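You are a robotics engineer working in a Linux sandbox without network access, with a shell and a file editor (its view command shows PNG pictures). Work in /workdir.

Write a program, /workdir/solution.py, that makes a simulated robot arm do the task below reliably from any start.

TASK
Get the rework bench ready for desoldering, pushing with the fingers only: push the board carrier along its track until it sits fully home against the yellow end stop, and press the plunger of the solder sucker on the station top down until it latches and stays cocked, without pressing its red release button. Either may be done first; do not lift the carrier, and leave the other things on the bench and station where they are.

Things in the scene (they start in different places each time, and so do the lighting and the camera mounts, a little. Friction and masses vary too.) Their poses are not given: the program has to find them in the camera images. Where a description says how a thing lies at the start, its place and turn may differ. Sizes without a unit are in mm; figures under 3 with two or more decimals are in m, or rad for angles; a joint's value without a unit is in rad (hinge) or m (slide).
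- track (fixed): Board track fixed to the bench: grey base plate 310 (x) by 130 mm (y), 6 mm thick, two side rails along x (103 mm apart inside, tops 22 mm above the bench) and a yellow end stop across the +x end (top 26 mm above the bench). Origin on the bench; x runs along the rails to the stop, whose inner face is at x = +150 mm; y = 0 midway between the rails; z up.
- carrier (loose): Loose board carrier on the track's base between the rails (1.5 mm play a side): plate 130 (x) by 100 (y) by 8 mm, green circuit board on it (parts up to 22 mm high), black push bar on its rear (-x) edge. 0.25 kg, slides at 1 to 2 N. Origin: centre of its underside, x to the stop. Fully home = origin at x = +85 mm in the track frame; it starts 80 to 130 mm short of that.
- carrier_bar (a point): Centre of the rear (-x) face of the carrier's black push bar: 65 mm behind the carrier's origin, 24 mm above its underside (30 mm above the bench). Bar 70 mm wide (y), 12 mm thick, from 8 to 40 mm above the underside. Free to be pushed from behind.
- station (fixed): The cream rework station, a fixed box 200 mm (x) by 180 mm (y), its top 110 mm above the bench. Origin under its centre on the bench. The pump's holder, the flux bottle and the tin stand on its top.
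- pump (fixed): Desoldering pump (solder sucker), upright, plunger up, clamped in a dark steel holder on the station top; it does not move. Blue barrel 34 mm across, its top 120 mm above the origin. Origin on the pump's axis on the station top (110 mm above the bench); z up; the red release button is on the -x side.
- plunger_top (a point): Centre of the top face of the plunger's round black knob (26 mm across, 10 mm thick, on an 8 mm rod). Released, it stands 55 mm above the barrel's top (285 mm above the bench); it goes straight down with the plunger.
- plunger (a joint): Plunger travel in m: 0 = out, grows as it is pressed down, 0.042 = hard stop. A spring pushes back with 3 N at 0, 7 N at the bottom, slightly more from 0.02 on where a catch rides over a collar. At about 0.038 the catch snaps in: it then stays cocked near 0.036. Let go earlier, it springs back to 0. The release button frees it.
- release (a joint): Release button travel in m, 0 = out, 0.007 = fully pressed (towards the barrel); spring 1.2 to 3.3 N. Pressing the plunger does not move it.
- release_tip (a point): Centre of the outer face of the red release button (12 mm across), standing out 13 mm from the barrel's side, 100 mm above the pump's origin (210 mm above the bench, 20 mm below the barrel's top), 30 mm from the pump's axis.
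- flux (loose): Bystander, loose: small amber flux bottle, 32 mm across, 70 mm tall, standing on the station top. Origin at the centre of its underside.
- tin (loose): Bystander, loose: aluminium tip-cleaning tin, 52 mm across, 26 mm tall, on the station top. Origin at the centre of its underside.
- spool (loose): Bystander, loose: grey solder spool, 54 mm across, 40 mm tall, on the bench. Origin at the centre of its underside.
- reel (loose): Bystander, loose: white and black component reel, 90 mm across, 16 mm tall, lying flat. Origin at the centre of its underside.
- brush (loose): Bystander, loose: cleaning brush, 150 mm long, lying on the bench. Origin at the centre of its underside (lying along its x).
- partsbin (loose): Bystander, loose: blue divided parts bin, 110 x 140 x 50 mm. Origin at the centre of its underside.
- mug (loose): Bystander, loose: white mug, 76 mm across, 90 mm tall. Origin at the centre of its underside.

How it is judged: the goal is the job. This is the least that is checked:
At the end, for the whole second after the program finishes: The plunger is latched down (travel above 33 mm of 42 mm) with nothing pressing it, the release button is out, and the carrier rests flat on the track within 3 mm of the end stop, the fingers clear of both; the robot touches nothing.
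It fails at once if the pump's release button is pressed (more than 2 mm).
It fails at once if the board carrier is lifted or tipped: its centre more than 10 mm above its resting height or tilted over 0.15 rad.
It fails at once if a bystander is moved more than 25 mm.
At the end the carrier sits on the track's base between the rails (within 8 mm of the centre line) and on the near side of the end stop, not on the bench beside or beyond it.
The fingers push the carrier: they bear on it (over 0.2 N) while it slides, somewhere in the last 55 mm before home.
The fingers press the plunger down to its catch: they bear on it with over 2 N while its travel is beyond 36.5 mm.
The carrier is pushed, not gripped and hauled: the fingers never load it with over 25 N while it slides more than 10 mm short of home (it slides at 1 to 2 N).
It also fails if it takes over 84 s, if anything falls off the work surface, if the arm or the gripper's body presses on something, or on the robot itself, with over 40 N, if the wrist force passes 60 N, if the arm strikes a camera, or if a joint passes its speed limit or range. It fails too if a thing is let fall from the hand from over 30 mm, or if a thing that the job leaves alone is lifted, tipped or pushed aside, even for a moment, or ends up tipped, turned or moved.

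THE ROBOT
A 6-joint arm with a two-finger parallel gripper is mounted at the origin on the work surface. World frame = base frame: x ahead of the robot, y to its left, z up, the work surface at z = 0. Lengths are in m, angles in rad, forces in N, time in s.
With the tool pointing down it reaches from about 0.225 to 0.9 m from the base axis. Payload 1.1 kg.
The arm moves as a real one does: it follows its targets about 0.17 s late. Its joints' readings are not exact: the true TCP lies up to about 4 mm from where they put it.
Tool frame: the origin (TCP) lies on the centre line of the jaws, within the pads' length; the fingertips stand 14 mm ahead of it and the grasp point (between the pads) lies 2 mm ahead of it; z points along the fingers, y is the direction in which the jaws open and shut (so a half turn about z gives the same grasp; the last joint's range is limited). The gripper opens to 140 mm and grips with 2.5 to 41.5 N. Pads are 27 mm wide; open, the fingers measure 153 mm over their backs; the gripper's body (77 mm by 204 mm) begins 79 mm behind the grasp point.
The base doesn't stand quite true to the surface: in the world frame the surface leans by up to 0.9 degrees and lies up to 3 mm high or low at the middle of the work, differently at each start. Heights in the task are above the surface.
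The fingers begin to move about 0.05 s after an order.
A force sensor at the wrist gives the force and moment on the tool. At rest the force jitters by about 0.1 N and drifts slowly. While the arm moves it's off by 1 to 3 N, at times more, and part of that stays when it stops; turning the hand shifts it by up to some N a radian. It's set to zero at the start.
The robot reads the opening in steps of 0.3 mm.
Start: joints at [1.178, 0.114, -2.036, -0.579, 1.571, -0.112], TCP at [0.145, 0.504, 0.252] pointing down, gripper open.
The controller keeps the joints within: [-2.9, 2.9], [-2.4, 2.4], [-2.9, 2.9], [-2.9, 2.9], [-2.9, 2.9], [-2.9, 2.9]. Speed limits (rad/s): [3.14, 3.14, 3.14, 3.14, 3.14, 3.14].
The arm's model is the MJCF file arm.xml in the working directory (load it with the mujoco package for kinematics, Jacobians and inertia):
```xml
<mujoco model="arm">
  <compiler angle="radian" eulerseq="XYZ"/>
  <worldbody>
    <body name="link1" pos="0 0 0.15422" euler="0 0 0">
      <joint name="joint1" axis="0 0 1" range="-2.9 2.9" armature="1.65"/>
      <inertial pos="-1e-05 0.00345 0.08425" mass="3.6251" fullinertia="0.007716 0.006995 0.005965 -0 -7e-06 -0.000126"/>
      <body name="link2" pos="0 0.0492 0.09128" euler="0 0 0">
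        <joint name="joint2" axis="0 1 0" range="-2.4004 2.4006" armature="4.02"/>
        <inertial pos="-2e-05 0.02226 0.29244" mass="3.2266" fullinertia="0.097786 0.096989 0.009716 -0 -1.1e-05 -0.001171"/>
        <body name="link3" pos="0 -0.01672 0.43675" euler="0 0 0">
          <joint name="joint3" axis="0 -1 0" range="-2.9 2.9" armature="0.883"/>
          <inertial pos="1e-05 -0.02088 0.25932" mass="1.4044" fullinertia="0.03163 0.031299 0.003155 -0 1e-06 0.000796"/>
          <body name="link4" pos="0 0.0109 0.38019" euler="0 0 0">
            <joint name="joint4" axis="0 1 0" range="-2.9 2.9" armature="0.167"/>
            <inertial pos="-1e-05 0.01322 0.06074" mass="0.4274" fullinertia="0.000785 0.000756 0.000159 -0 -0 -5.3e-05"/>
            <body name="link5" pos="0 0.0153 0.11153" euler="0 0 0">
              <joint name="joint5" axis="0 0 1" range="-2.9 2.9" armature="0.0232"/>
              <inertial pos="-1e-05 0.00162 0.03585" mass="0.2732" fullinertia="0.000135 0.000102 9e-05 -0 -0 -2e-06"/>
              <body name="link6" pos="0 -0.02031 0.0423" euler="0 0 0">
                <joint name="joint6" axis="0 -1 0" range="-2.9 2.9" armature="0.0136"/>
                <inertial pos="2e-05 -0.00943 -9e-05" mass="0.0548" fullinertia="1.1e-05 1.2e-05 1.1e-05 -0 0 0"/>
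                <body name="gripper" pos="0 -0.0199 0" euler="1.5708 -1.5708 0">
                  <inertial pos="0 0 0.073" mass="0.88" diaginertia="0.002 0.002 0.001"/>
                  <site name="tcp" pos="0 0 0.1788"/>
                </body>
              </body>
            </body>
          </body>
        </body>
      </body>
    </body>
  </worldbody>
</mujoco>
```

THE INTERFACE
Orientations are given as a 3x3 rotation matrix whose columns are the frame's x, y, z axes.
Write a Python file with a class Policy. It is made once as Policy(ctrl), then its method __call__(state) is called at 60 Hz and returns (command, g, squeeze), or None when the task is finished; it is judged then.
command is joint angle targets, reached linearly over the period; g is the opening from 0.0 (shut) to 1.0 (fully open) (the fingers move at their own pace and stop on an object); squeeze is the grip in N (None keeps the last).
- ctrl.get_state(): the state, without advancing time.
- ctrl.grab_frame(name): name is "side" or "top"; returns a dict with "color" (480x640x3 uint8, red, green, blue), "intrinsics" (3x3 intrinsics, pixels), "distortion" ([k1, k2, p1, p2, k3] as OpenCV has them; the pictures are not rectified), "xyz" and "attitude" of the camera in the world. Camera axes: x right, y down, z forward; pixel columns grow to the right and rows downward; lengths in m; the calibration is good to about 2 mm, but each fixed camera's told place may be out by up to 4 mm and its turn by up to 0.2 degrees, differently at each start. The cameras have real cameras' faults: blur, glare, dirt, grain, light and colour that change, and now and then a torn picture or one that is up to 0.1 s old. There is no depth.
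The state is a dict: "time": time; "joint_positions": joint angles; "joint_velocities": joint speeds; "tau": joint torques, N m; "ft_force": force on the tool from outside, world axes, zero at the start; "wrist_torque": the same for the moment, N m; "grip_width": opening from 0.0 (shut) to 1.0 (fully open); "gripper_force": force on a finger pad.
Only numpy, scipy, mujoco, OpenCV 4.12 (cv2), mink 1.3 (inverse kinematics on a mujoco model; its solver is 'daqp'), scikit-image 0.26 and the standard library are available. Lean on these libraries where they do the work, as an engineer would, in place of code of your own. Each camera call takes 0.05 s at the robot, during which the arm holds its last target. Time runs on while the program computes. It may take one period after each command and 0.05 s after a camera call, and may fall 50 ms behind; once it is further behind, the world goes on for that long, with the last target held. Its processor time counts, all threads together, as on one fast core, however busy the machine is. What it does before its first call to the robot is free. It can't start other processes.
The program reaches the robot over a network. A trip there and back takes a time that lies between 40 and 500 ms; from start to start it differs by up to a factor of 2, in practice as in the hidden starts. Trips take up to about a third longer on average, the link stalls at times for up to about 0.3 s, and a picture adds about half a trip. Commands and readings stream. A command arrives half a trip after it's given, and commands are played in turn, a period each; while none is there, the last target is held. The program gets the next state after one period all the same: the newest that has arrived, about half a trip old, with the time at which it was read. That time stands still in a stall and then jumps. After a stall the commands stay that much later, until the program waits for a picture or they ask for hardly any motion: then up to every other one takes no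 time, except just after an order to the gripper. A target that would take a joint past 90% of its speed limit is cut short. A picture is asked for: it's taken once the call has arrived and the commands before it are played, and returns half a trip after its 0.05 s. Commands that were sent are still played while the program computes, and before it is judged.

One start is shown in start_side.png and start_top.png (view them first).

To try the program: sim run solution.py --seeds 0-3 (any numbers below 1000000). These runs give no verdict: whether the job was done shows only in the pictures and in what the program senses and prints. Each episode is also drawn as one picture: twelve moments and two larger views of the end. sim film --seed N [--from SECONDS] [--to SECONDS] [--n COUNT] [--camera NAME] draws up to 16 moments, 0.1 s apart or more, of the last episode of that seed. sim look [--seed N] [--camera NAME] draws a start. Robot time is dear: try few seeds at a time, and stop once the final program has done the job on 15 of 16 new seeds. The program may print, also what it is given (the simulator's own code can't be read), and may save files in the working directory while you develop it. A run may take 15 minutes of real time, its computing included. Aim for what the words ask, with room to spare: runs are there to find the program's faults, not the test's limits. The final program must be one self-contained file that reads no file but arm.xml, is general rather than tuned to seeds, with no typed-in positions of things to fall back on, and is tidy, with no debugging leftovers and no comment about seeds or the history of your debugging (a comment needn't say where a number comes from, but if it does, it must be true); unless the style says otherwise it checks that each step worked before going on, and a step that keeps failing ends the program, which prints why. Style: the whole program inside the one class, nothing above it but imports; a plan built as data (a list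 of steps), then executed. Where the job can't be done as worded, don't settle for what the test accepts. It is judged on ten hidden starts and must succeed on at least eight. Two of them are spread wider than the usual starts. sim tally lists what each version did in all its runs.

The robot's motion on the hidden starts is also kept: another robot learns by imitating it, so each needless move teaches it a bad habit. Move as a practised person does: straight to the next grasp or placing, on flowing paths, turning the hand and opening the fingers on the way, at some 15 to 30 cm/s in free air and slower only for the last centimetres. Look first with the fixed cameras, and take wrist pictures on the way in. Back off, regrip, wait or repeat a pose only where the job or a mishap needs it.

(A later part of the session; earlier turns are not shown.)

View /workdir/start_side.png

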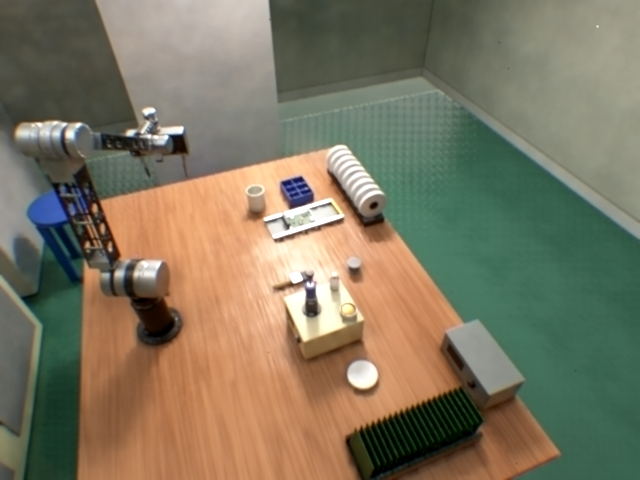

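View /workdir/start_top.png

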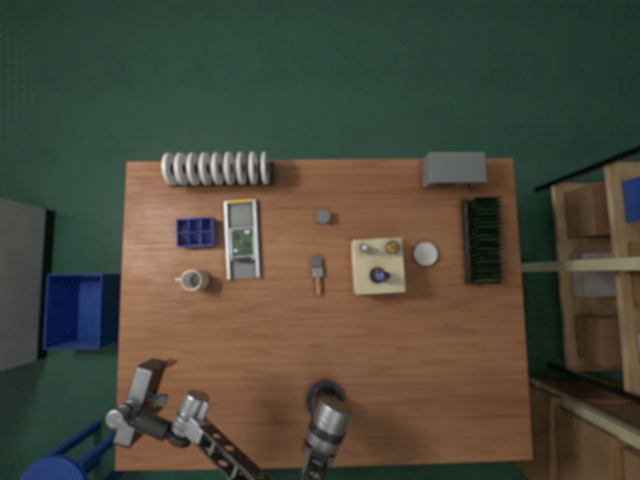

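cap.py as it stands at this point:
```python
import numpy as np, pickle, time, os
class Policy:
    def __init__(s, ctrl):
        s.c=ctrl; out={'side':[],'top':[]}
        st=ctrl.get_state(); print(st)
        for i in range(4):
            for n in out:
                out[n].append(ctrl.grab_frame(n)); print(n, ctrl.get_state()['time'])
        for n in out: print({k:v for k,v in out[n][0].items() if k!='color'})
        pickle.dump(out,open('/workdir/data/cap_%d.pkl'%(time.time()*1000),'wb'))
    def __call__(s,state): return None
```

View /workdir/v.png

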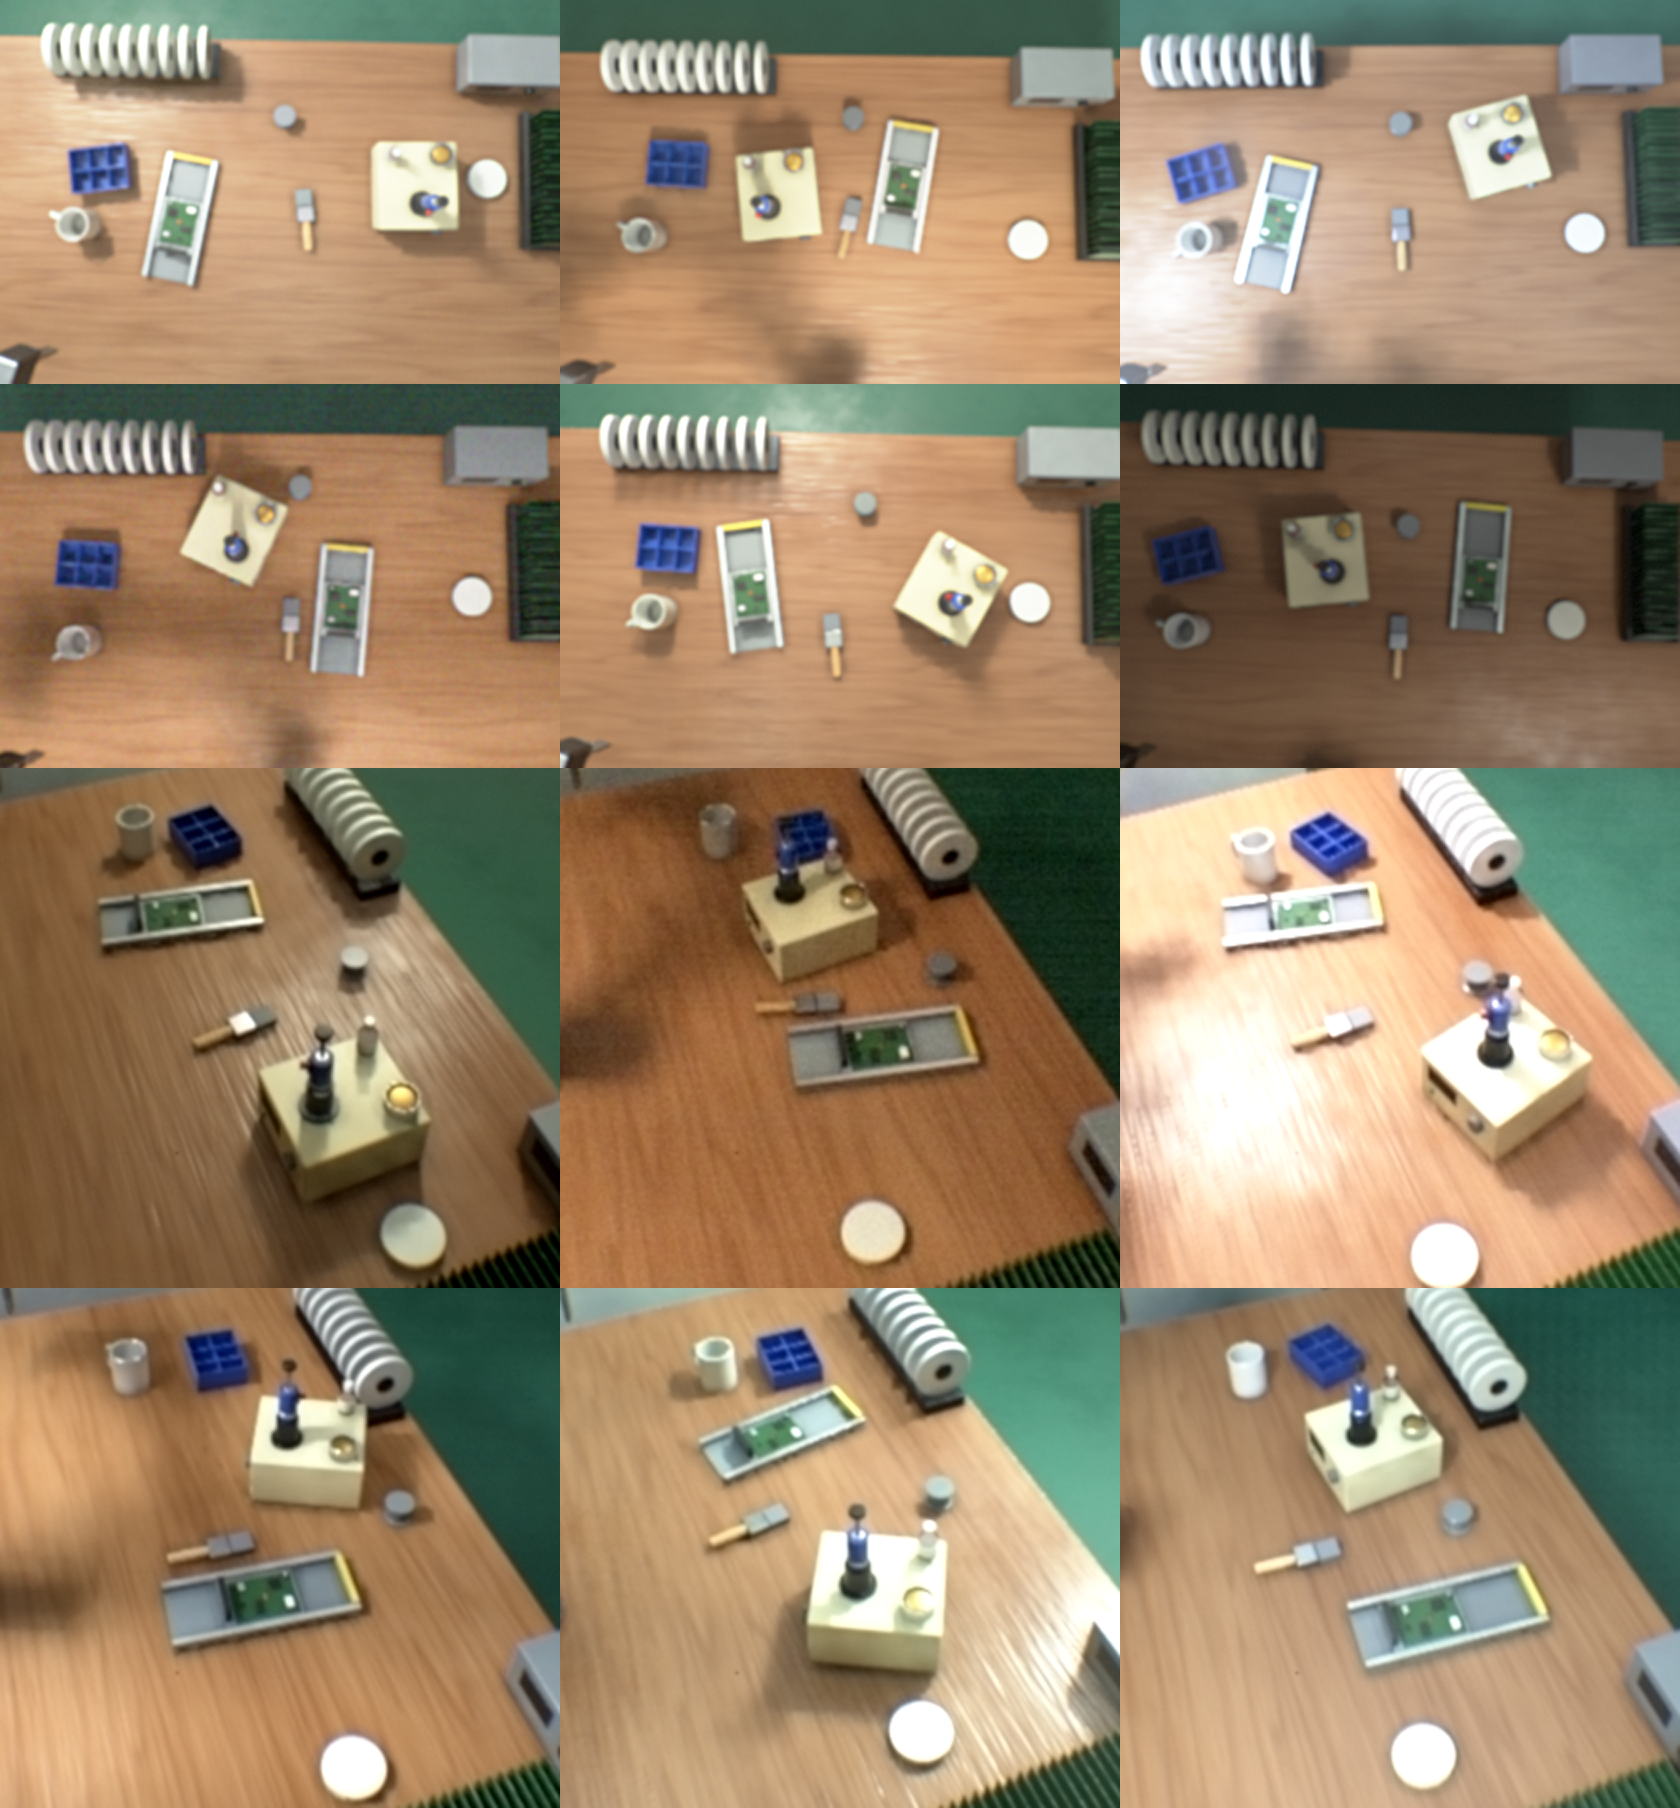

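```bash
cd /workdir; sed -i 's/range(4)/range(1)/; s/st=ctrl.get_state(); print(st)/pass/; /k:v for/d' cap.py; sim run cap.py --seeds 2-21 | grep -E "ran|top" | paste - - ; python - <<'E'
import pickle,glob,numpy as np,mujoco,cv2
fs=sorted(glob.glob('data/cap*'))
for f in fs[:2]:
    d=pickle.load(open(f,'rb'))
    for n in d:
        a=[x['color'].astype(float) for x in d[n]]
        print(n,[ (np.abs(x-a[0]).mean().round(2), x.mean().round(1)) for x in a])
for f in fs:
    d=pickle.load(open(f,'rb')); print(d['top'][0]['xyz'].round(3),d['side'][0]['xyz'].round(3))
m=mujoco.MjModel.from_xml_path('arm.xml');d=mujoco.MjData(m);d.qpos[:]=[1.178, 0.114, -2.036, -0.579, 1.571, -0.112];mujoco.mj_forward(m,d)
print(d.site_xpos,d.site_xmat.reshape(3,3).round(3),d.xpos.round(3))
E
```

```text
seed 2: ran (2.03 s)	    top 0.625
seed 3: ran (2.41 s)	    top 0.95
seed 4: ran (2.55 s)	    top 1.0667
seed 5: ran (2.6 s)	    top 1.0917
seed 6: ran (2.21 s)	    top 0.775
seed 7: ran (2.17 s)	    top 0.7417
seed 8: ran (2.06 s)	    top 0.65
seed 9: ran (2.03 s)	    top 0.6333
seed 10: ran (2.25 s)	    top 0.8083
seed 11: ran (2.52 s)	    top 1.0333
seed 12: ran (2.21 s)	    top 0.775
seed 13: ran (2.26 s)	    top 0.8167
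seed 14: ran (2.48 s)	    top 0.9917
seed 15: ran (2.42 s)	    top 0.95
seed 16: ran (2.47 s)	    top 0.9917
seed 17: ran (2.07 s)	    top 0.6583
seed 18: ran (2.24 s)	    top 0.8083
seed 19: ran (2.45 s)	    top 0.975
seed 20: ran (2.61 s)	    top 1.1083
seed 21: ran (2.26 s)	    top 0.8167
side [(np.float64(0.0), np.float64(103.0)), (np.float64(0.57), np.float64(103.0)), (np.float64(1.45), np.float64(101.6)), (np.float64(7.5), np.float64(110.5))]
top [(np.float64(0.0), np.float64(126.4)), (np.float64(0.65), np.float64(126.4)), (np.float64(0.66), np.float64(126.4)), (np.float64(0.66), np.float64(126.4))]
side [(np.float64(0.0), np.float64(115.8)), (np.float64(4.32), np.float64(115.2)), (np.float64(4.03), np.float64(115.4)), (np.float64(0.71), np.float64(115.7))]
top [(np.float64(0.0), np.float64(100.3)), (np.float64(0.75), np.float64(100.3)), (np.float64(0.75), np.float64(100.3)), (np.float64(0.75), np.float64(100.3))]
[ 0.484 -0.009  1.315] [ 0.236 -0.962  1.15 ]
[0.485 0.013 1.336] [ 0.25  -0.937  1.174]
[0.475 0.016 1.337] [ 0.228 -0.947  1.179]
[0.481 0.003 1.343] [ 0.262 -0.961  1.192]
[0.472 0.007 1.335] [ 0.199 -0.935  1.143]
[0.478 0.007 1.326] [ 0.22  -0.956  1.161]
[0.507 0.024 1.329] [ 0.258 -0.948  1.195]
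[ 0.457 -0.013  1.319] [ 0.21  -0.972  1.161]
[ 0.52  -0.006  1.331] [ 0.25  -0.957  1.171]
[0.49  0.018 1.339] [ 0.262 -0.93   1.186]
[ 0.518 -0.004  1.347] [ 0.266 -0.942  1.192]
[0.475 0.028 1.328] [ 0.208 -0.926  1.19 ]
[0.468 0.011 1.341] [ 0.235 -0.948  1.196]
[0.514 0.003 1.341] [ 0.233 -0.951  1.183]
[0.49  0.018 1.331] [ 0.22  -0.949  1.176]
[ 0.483 -0.002  1.339] [ 0.256 -0.956  1.169]
[4.700e-01 1.000e-03 1.336e+00] [ 0.228 -0.955  1.17 ]
[0.502 0.008 1.326] [ 0.229 -0.974  1.145]
[ 0.471 -0.008  1.34 ] [ 0.21  -0.946  1.183]
[ 0.489 -0.006  1.333] [ 0.223 -0.962  1.169]
[0.488 0.042 1.339] [ 0.214 -0.952  1.172]
[0.517 0.037 1.325] [ 0.245 -0.931  1.186]
[[0.14541988 0.50439858 0.25227384]] [[ 0.277  0.961 -0.   ]
 [ 0.961 -0.277 -0.   ]
 [-0.    -0.    -1.   ]] [[ 0.     0.     0.   ]
 [ 0.     0.     0.154]
 [-0.045  0.019  0.246]
 [-0.011  0.058  0.679]
 [ 0.101  0.356  0.471]
 [ 0.129  0.465  0.471]
 [ 0.145  0.504  0.451]
 [ 0.145  0.504  0.431]]
```

```bash
cd /workdir; cat > common.py <<'E'
import pickle,glob,cv2,numpy as np
def load():
    return [{k:v[0] for k,v in pickle.load(open(f,'rb')).items()} for f in sorted(glob.glob('/workdir/data/cap*'))]
def proj(fr,P):
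    c=(np.asarray(P,float)-fr['xyz'])@fr['attitude']; u=c[...,:2]/c[...,2:]
    r=(u*u).sum(-1,keepdims=True);k=fr['distortion'];u=u*(1+k[0]*r+k[1]*r*r);K=fr['intrinsics']
    return u*[K[0,0],K[1,1]]+K[:2,2]
def ortho(fr,z,x0=.2,x1=.9,y0=-.6,y1=.6,s=.003):
    X,Y=np.meshgrid(np.arange(x1,x0,-s),np.arange(y1,y0,-s),indexing='ij')
    uv=proj(fr,np.stack([X,Y,X*0+z],-1)).astype(np.float32)
    return cv2.remap(fr['color'],uv[...,0],uv[...,1],cv2.INTER_CUBIC)
E
python -c "
from common import *
D=load()
o=[ortho(d['top'],.02) for d in D[2:22]]
cv2.imwrite('v.png',np.vstack([np.hstack(o[i:i+4]) for i in range(0,20,4)])[:,:,::-1])
o=[cv2.resize(d['side']['color'][160:400,210:430],None,fx=1.7,fy=1.7,interpolation=cv2.INTER_CUBIC) for d in D[2:22]]
cv2.imwrite('v2.png',np.vstack([np.hstack(o[i:i+5]) for i in range(0,20,5)])[:,:,::-1])
"
```

View /workdir/v.png

View /workdir/v2.png

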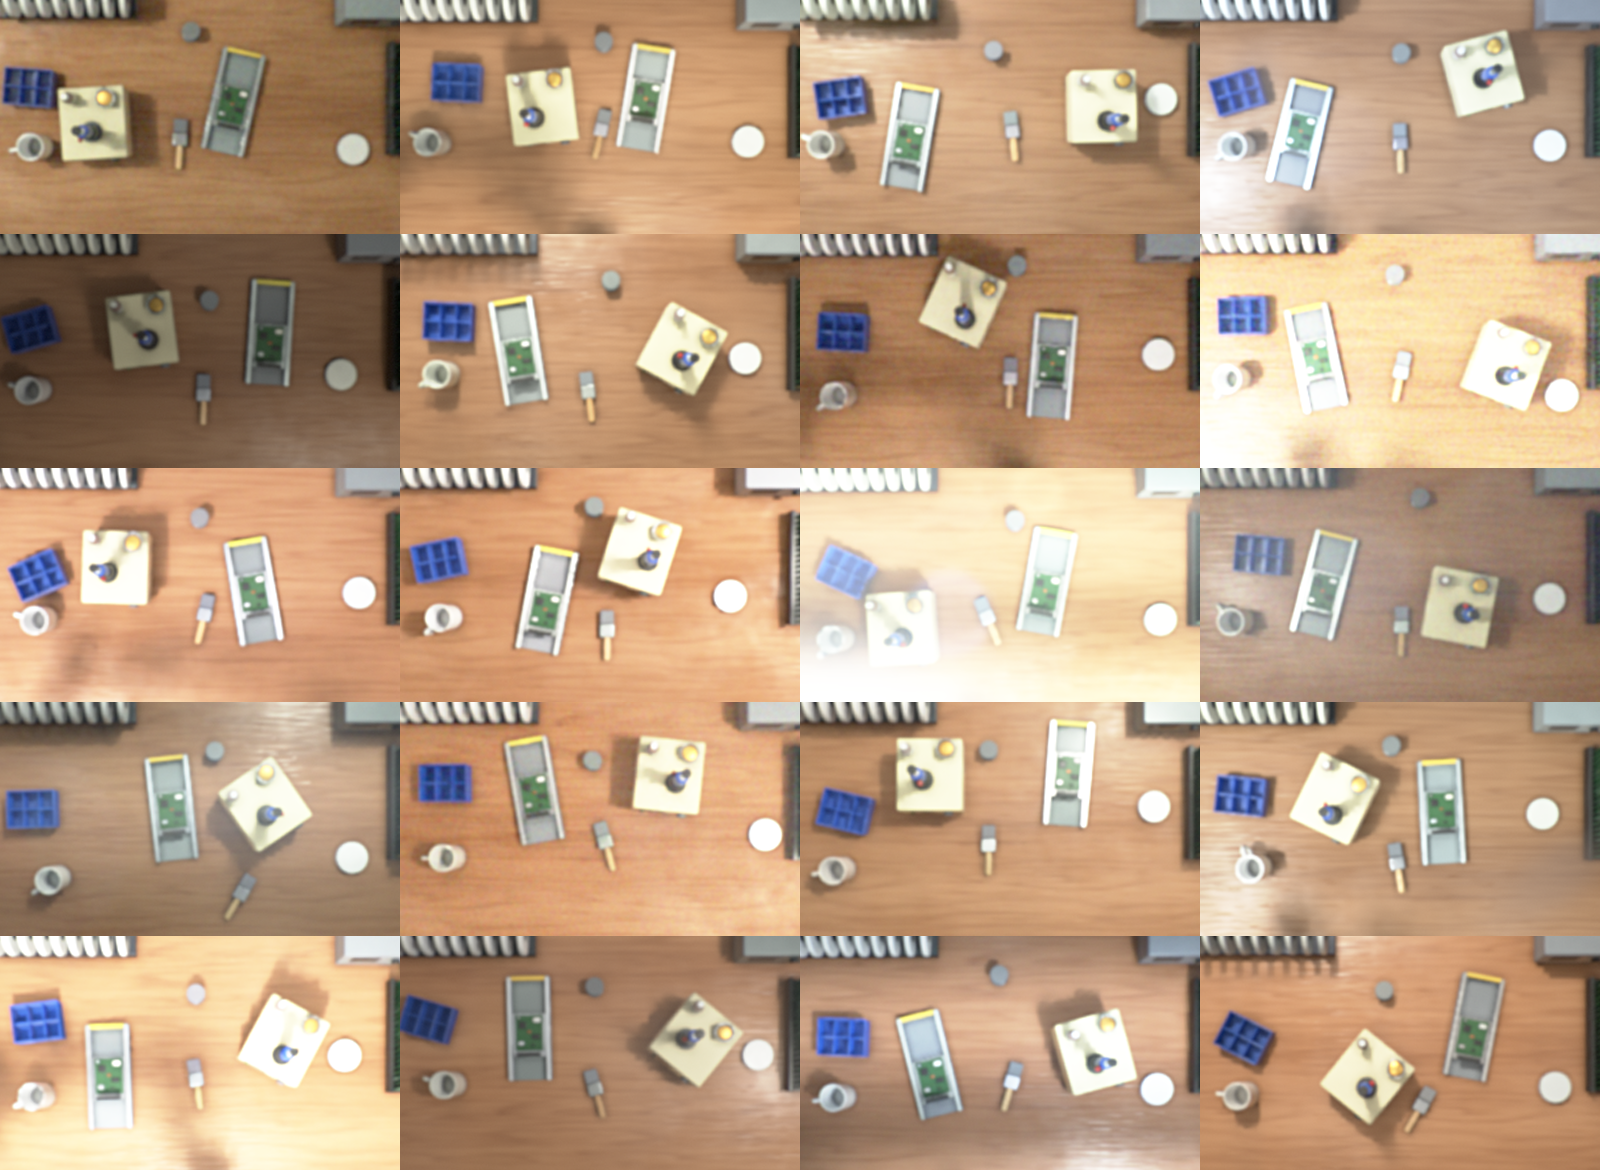

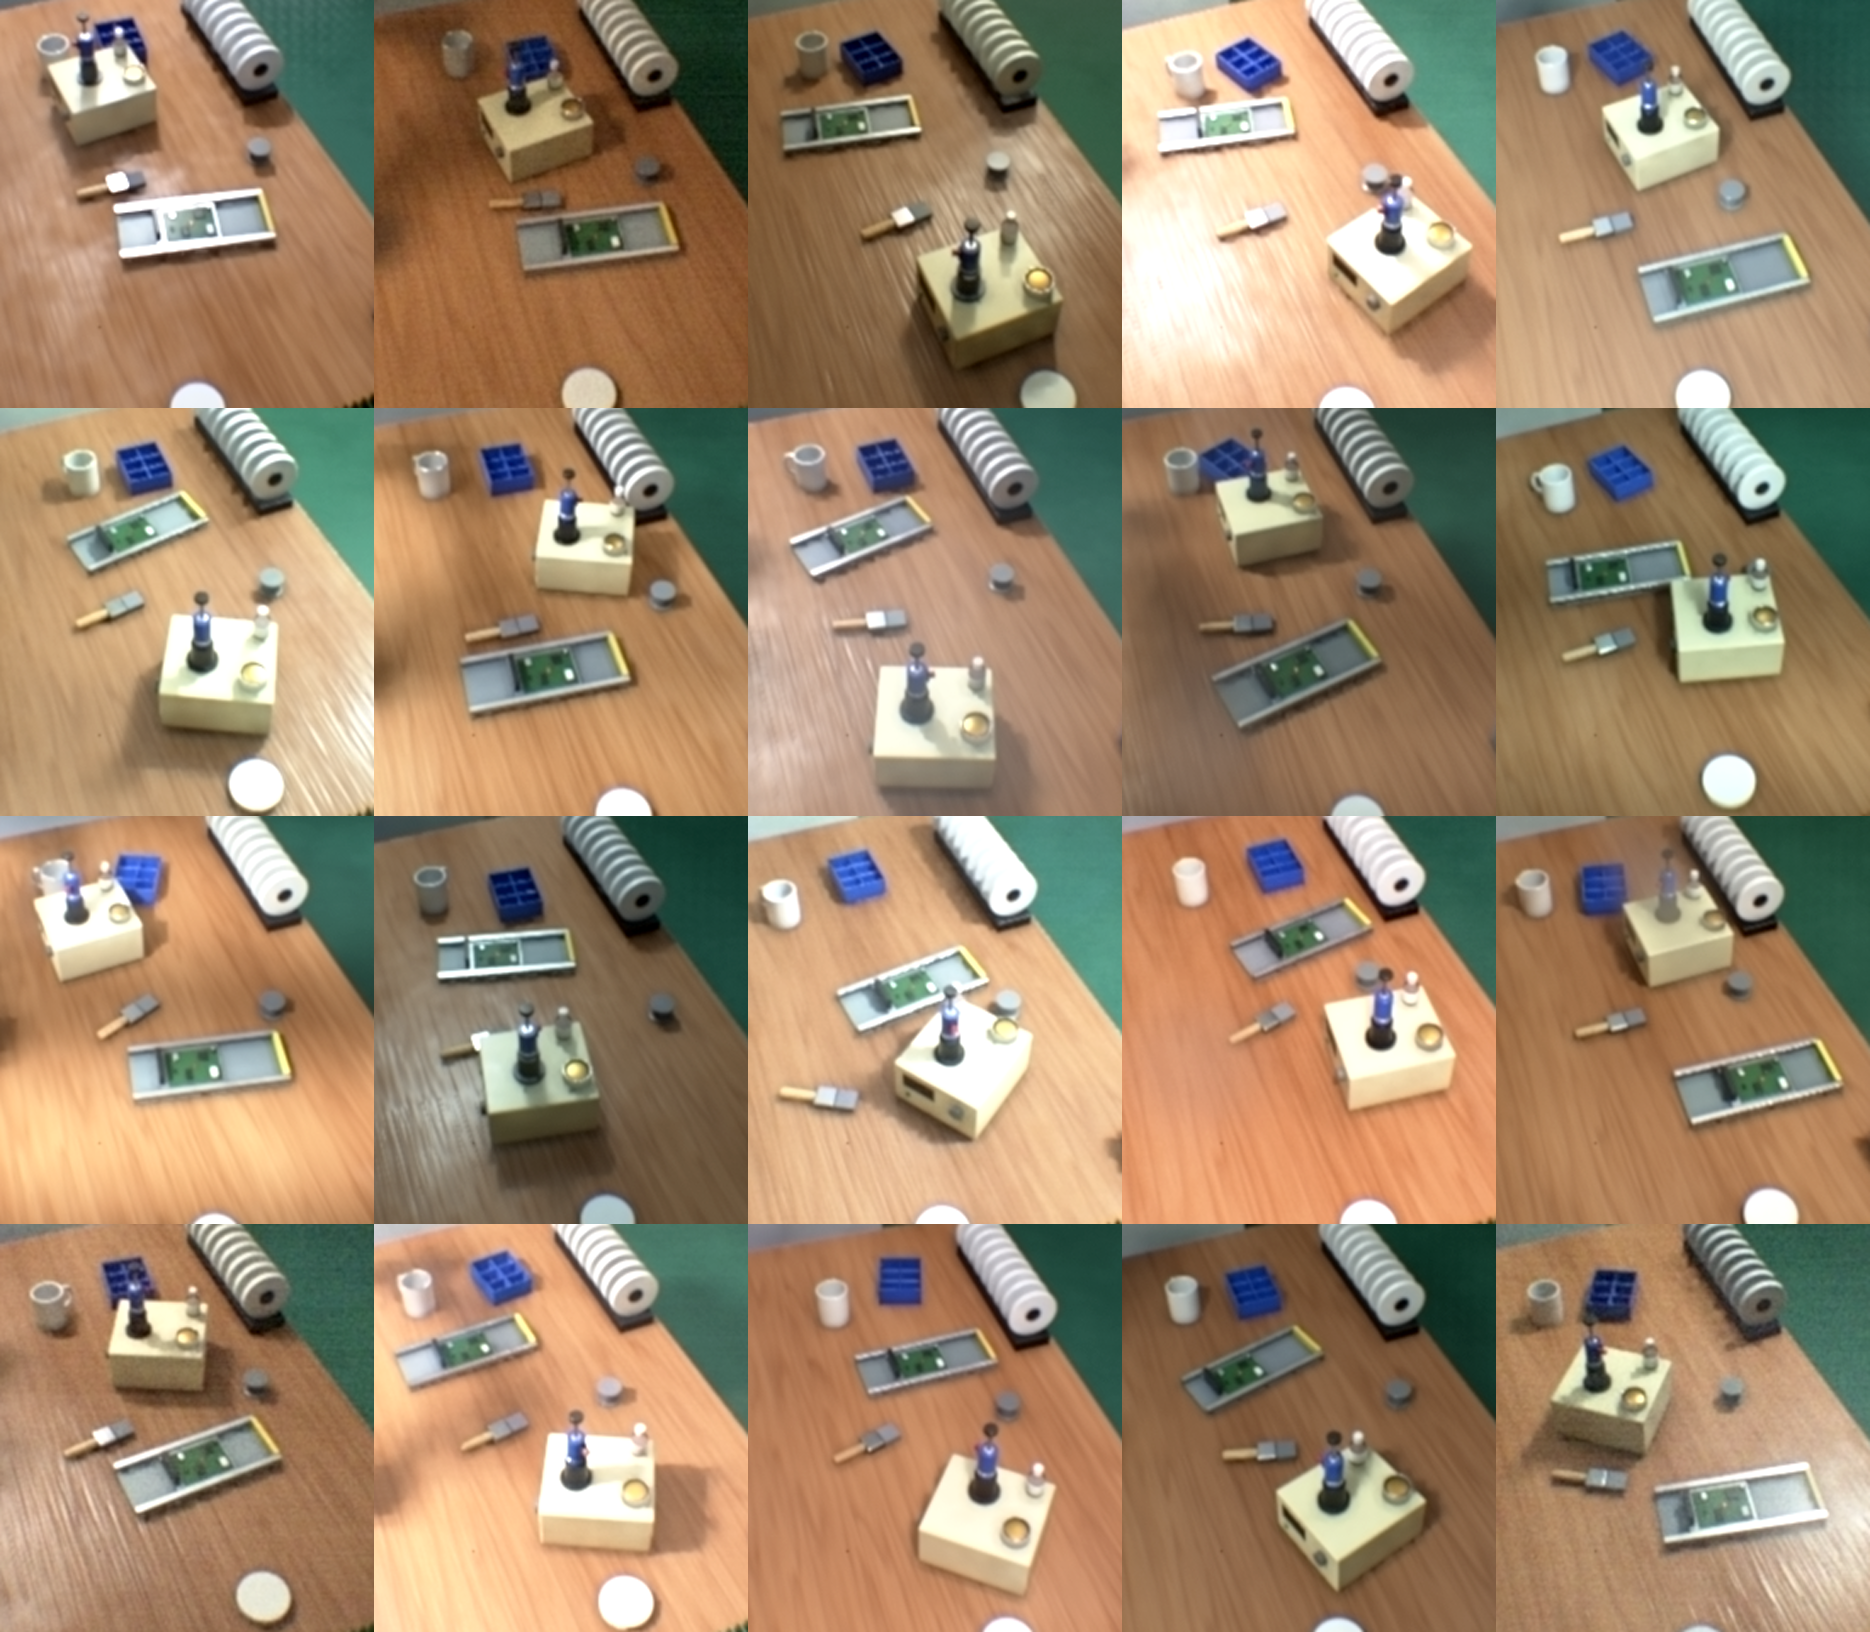

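```bash
cd /workdir; cat > co.py <<'E'
from common import *
import time
D=load()
S=.004
xs=np.arange(.15,.95,S); ys=np.arange(-.7,.7,S); X,Y=np.meshgrid(xs,ys,indexing='ij')
def samp(fr,img,dx,dy,z):
    uv=proj(fr,np.stack([X+dx,Y+dy,X*0+z],-1)).astype(np.float32)
    return cv2.remap(img,uv[...,0],uv[...,1],cv2.INTER_LINEAR)
res=[];tiles=[]
for d in D:
    sc=[]
    for n in d:
        fr=d[n]; L=np.log(cv2.GaussianBlur(fr['color'].astype(np.float32),(0,0),1)+20)
        hold=samp(fr,L,0,0,.135); bar=samp(fr,L,0,0,.205)
        top=samp(fr,L,0,0,.11)
        k=np.zeros((25,25),np.float32); cv2.circle(k,(12,12),11,1,2); k/=k.sum()
        ring=cv2.filter2D(top,-1,k)
        dark=(ring-hold)[...,:2].mean(-1); blue=(bar[...,2]-bar[...,:2].mean(-1))-(ring[...,2]-ring[...,:2].mean(-1))
        sc.append(np.sqrt(np.clip(dark,0,None)*np.clip(blue,0,None)))
    s=np.sqrt(sc[0]*sc[1]); i=np.unravel_index(s.argmax(),s.shape); p=np.array([X[i],Y[i]])
    s2=s.copy(); s2[np.hypot(X-p[0],Y-p[1])<.05]=0
    print(p.round(3),s.max().round(2),s2.max().round(2)); res.append(p)
    t=[]
    for n in d:
        c=proj(d[n],[*p,.19]); t.append(cv2.resize(cv2.getRectSubPix(d[n]['color'],(36,56 if n=='side' else 36),tuple(c)),None,fx=4.5,fy=4.5,interpolation=cv2.INTER_CUBIC))
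    tiles.append(np.vstack(t))
cv2.imwrite('v.png',np.vstack([np.hstack(tiles[:11]),np.hstack(tiles[11:22])])[:,:,::-1])
np.save('pump0',res)
d=D[1];cv2.imwrite('v2.png',np.hstack([cv2.resize(d['side']['color'][80:210,90:220],None,fx=5,fy=5,interpolation=cv2.INTER_CUBIC),cv2.resize(d['top']['color'][330:460,90:220],None,fx=5,fy=5,interpolation=cv2.INTER_CUBIC)])[:,:,::-1])
E
python co.py
```

View /workdir/v.png

View /workdir/v2.png

```text
[ 0.462 -0.52 ] 0.35 0.35
[ 0.606 -0.264] 0.56 0.31
[0.498 0.296] 0.64 0.37
[0.538 0.172] 0.64 0.37
[ 0.522 -0.304] 0.58 0.35
[ 0.646 -0.232] 0.59 0.28
[0.574 0.132] 0.69 0.37
[ 0.514 -0.22 ] 0.59 0.4
[0.638 0.084] 0.73 0.35
[ 0.466 -0.28 ] 0.34 0.29
[0.578 0.252] 0.57 0.26
[ 0.602 -0.128] 0.65 0.36
[0.406 0.268] 0.3 0.26
[ 0.458 -0.18 ] 0.56 0.3
[ 0.55 -0.18] 0.44 0.26
[ 0.646 -0.2  ] 0.62 0.35
[0.65  0.204] 0.39 0.32
[0.566 0.184] 0.62 0.33
[ 0.546 -0.216] 0.57 0.32
[ 0.578 -0.24 ] 0.57 0.34
[ 0.514 -0.256] 0.64 0.34
[0.446 0.088] 0.63 0.25
```

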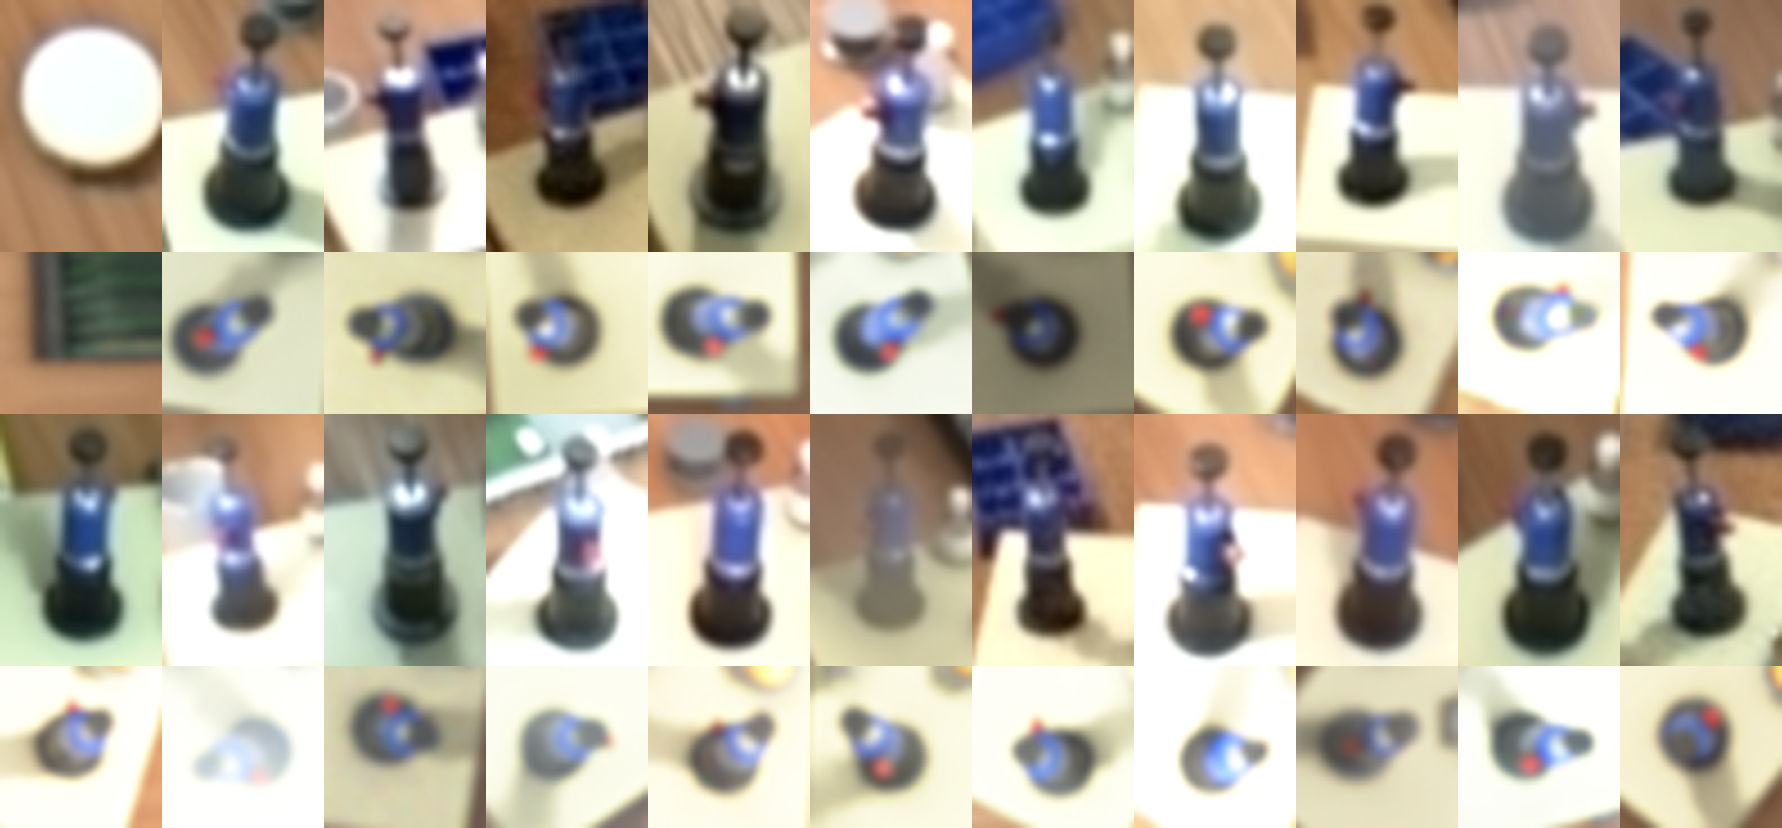

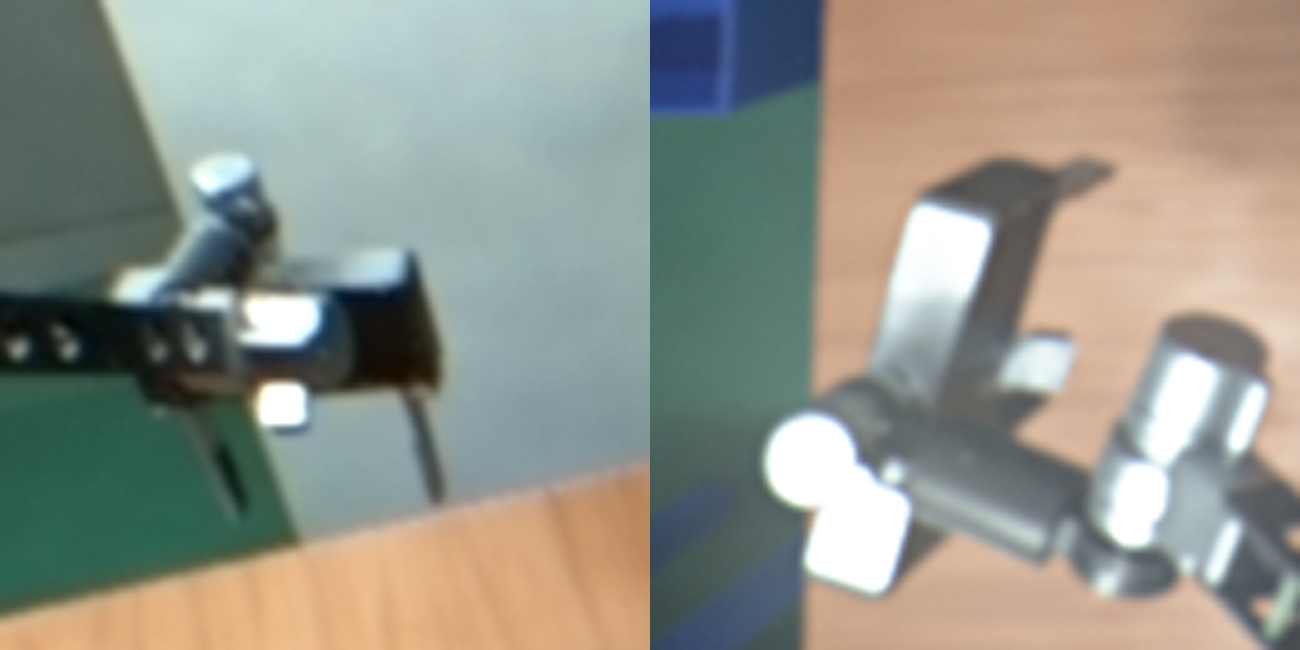

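```bash
cd /workdir; cat > co2.py <<'E'
from common import *
import time
cv2.setNumThreads(1)
D=load()
S=.005
xs=np.arange(.1,1.0,S); ys=np.arange(-.75,.75,S); X,Y=np.meshgrid(xs,ys,indexing='ij')
def feat(c):
    L=np.log(c.astype(np.float32)+20); return np.stack([L[...,1]-L[...,0],L[...,1]-L[...,2],L.mean(-1)],-1)
def plan(fr,z):
    uv=proj(fr,np.stack([X,Y,X*0+z],-1)).astype(np.float32)
    return feat(cv2.remap(cv2.GaussianBlur(fr['color'],(0,0),.8),uv[...,0],uv[...,1],cv2.INTER_LINEAR,borderMode=cv2.BORDER_REPLICATE))
wood=(190,130,90)
TR=[((-.18,.18,-.09,.09),wood),((-.155,.155,-.065,.065),(170,175,175)),((-.07,.035,-.04,.04),(70,120,70)),((.148,.162,-.052,.052),(230,210,70))]
ST=[((-.125,.125,-.115,.115),wood),((-.1,.1,-.09,.09),(230,230,185))]
def search(d,rects,z,yaws,w):
    P=[plan(f,z) for f in d.values()]
    n=int(np.hypot(*rects[0][0][1::2])/S)+1
    u,v=np.meshgrid(*[np.arange(-n,n+1)*S]*2,indexing='ij')
    best=None;out=[]
    for a in yaws:
        lx,ly=u*np.cos(a)+v*np.sin(a),-u*np.sin(a)+v*np.cos(a)
        T=np.zeros(u.shape+(3,),np.float32);M=None
        for (x0,x1,y0,y1),c in rects:
            m=(lx>x0)&(lx<x1)&(ly>y0)&(ly<y1);T[m]=c
            if M is None: M=m; T[:]=c
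        T=feat(cv2.GaussianBlur(T,(0,0),.8));M=M.astype(np.float32)
        sc=sum(w[k]*np.nan_to_num(cv2.matchTemplate(p[...,k],T[...,k],cv2.TM_CCOEFF_NORMED,mask=M),posinf=0,neginf=0) for p in P for k in range(3) if w[k])/2
        out.append(sc)
    out=np.array(out);k,i,j=np.unravel_index(out.argmax(),out.shape)
    m=out.max(0);m[max(0,i-20):i+20,max(0,j-20):j+20]=0
    return np.array([xs[i+n],ys[j+n],yaws[k]]),out.max(),m.max()
R=[]
for d in D:
    t=time.time()
    a=search(d,TR,.02,np.radians(np.arange(-60,61,5)),(.6,.4,0));b=search(d,ST,.11,np.radians(np.arange(-90,90,10)),(.6,0,.4))
    print(a[0].round(3),np.round(a[1:],2),b[0].round(3),np.round(b[1:],2),round(time.time()-t,2));R.append([a[0],b[0]])
np.save('coarse',R)
tiles=[]
for d,r in zip(D,R):
    u,v=np.meshgrid(np.arange(-.18,.18,.001),np.arange(.09,-.09,-.001));x,y,a=r[0]
    uv=proj(d['top'],np.stack([x+u*np.cos(a)-v*np.sin(a),y+u*np.sin(a)+v*np.cos(a),u*0+.02],-1)).astype(np.float32)
    tiles.append(cv2.remap(d['top']['color'],uv[...,0],uv[...,1],cv2.INTER_CUBIC))
cv2.imwrite('v.png',np.vstack([np.hstack(tiles[i:i+4]) for i in range(0,20,4)])[:,:,::-1])
d=D[1]
def ray(fr,p):
    u=cv2.undistortPoints(np.array([[p]],float),fr['intrinsics'],fr['distortion'])[0,0];r=fr['attitude']@[*u,1];return r/np.linalg.norm(r)
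A=0;b=0
for n,p in (('side',(146.6,161)),('top',(167.6,402.4))):
    r=ray(d[n],p);Pm=np.eye(3)-np.outer(r,r);A=A+Pm;b=b+Pm@d[n]['xyz']
p=np.linalg.solve(A,b);print('cube in tool',(p-[.1454,.5044,.2523])@np.array([[.277,.961,0],[.961,-.277,0],[0,0,-1]]))
E
python co2.py
```

View /workdir/v.png

```text
[ 0.525 -0.195  0.087] [0.84 0.39] [ 0.515  0.08  -0.524] [0.76 0.35] 3.06
[0.615 0.295 0.   ] [0.85 0.4 ] [ 0.645 -0.275 -0.175] [0.69 0.29] 3.14
[ 0.595 -0.095 -0.262] [0.83 0.33] [0.525 0.3   0.   ] [0.71 0.39] 3.27
[ 0.61  -0.135 -0.175] [0.9 0.4] [0.57  0.16  0.175] [0.71 0.37] 3.22
[ 0.49   0.27  -0.175] [0.89 0.38] [ 0.575 -0.29   0.   ] [0.66 0.29] 3.31
[ 0.5    0.3   -0.262] [0.83 0.39] [ 0.665 -0.235  0.349] [0.68 0.4 ] 3.34
[ 0.6   -0.21  -0.087] [0.88 0.42] [0.605 0.165 0.175] [0.67 0.35] 3.03
[0.545 0.245 0.175] [0.9  0.39] [ 0.55  -0.23  -0.524] [0.73 0.29] 3.24
[ 0.51  -0.155 -0.087] [0.86 0.42] [ 0.685  0.105 -0.524] [0.7  0.35] 2.95
[0.525 0.25  0.175] [0.81 0.36] [ 0.5   -0.295 -0.349] [0.73 0.36] 3.05
[ 0.53  -0.155  0.175] [0.88 0.36] [0.59 0.24 0.  ] [0.7  0.31] 2.88
[ 0.5    0.16  -0.175] [0.87 0.42] [ 0.635 -0.11  -0.349] [0.69 0.42] 3.25
[ 0.56  -0.14  -0.175] [0.88 0.44] [0.42  0.27  0.175] [0.52 0.43] 3.19
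[ 0.545  0.225 -0.262] [0.84 0.39] [ 0.485 -0.165 -0.175] [0.69 0.29] 3.12
[0.58  0.085 0.087] [0.86 0.41] [ 0.585 -0.185  0.524] [0.65 0.34] 3.22
[0.635 0.2   0.175] [0.91 0.42] [ 0.665 -0.195 -0.175] [0.71 0.45] 3.17
[ 0.685 -0.205 -0.087] [0.83 0.44] [0.665 0.195 0.   ] [0.71 0.42] 3.22
[ 0.57  -0.125  0.087] [0.85 0.39] [ 0.605  0.18  -0.349] [0.7  0.31] 3.1
[0.48  0.275 0.   ] [0.83 0.39] [ 0.575 -0.235 -0.524] [0.71 0.38] 3.02
[0.62  0.215 0.   ] [0.9  0.47] [ 0.58  -0.275 -0.698] [0.71 0.33] 3.14
[0.51  0.21  0.262] [0.86 0.42] [ 0.55  -0.26   0.349] [0.72 0.33] 3.27
[ 0.62  -0.22  -0.175] [0.84 0.45] [ 0.48   0.09  -0.698] [0.69 0.27] 3.14
cube in tool [-0.03406409 -0.00582785 -0.08858776]
```

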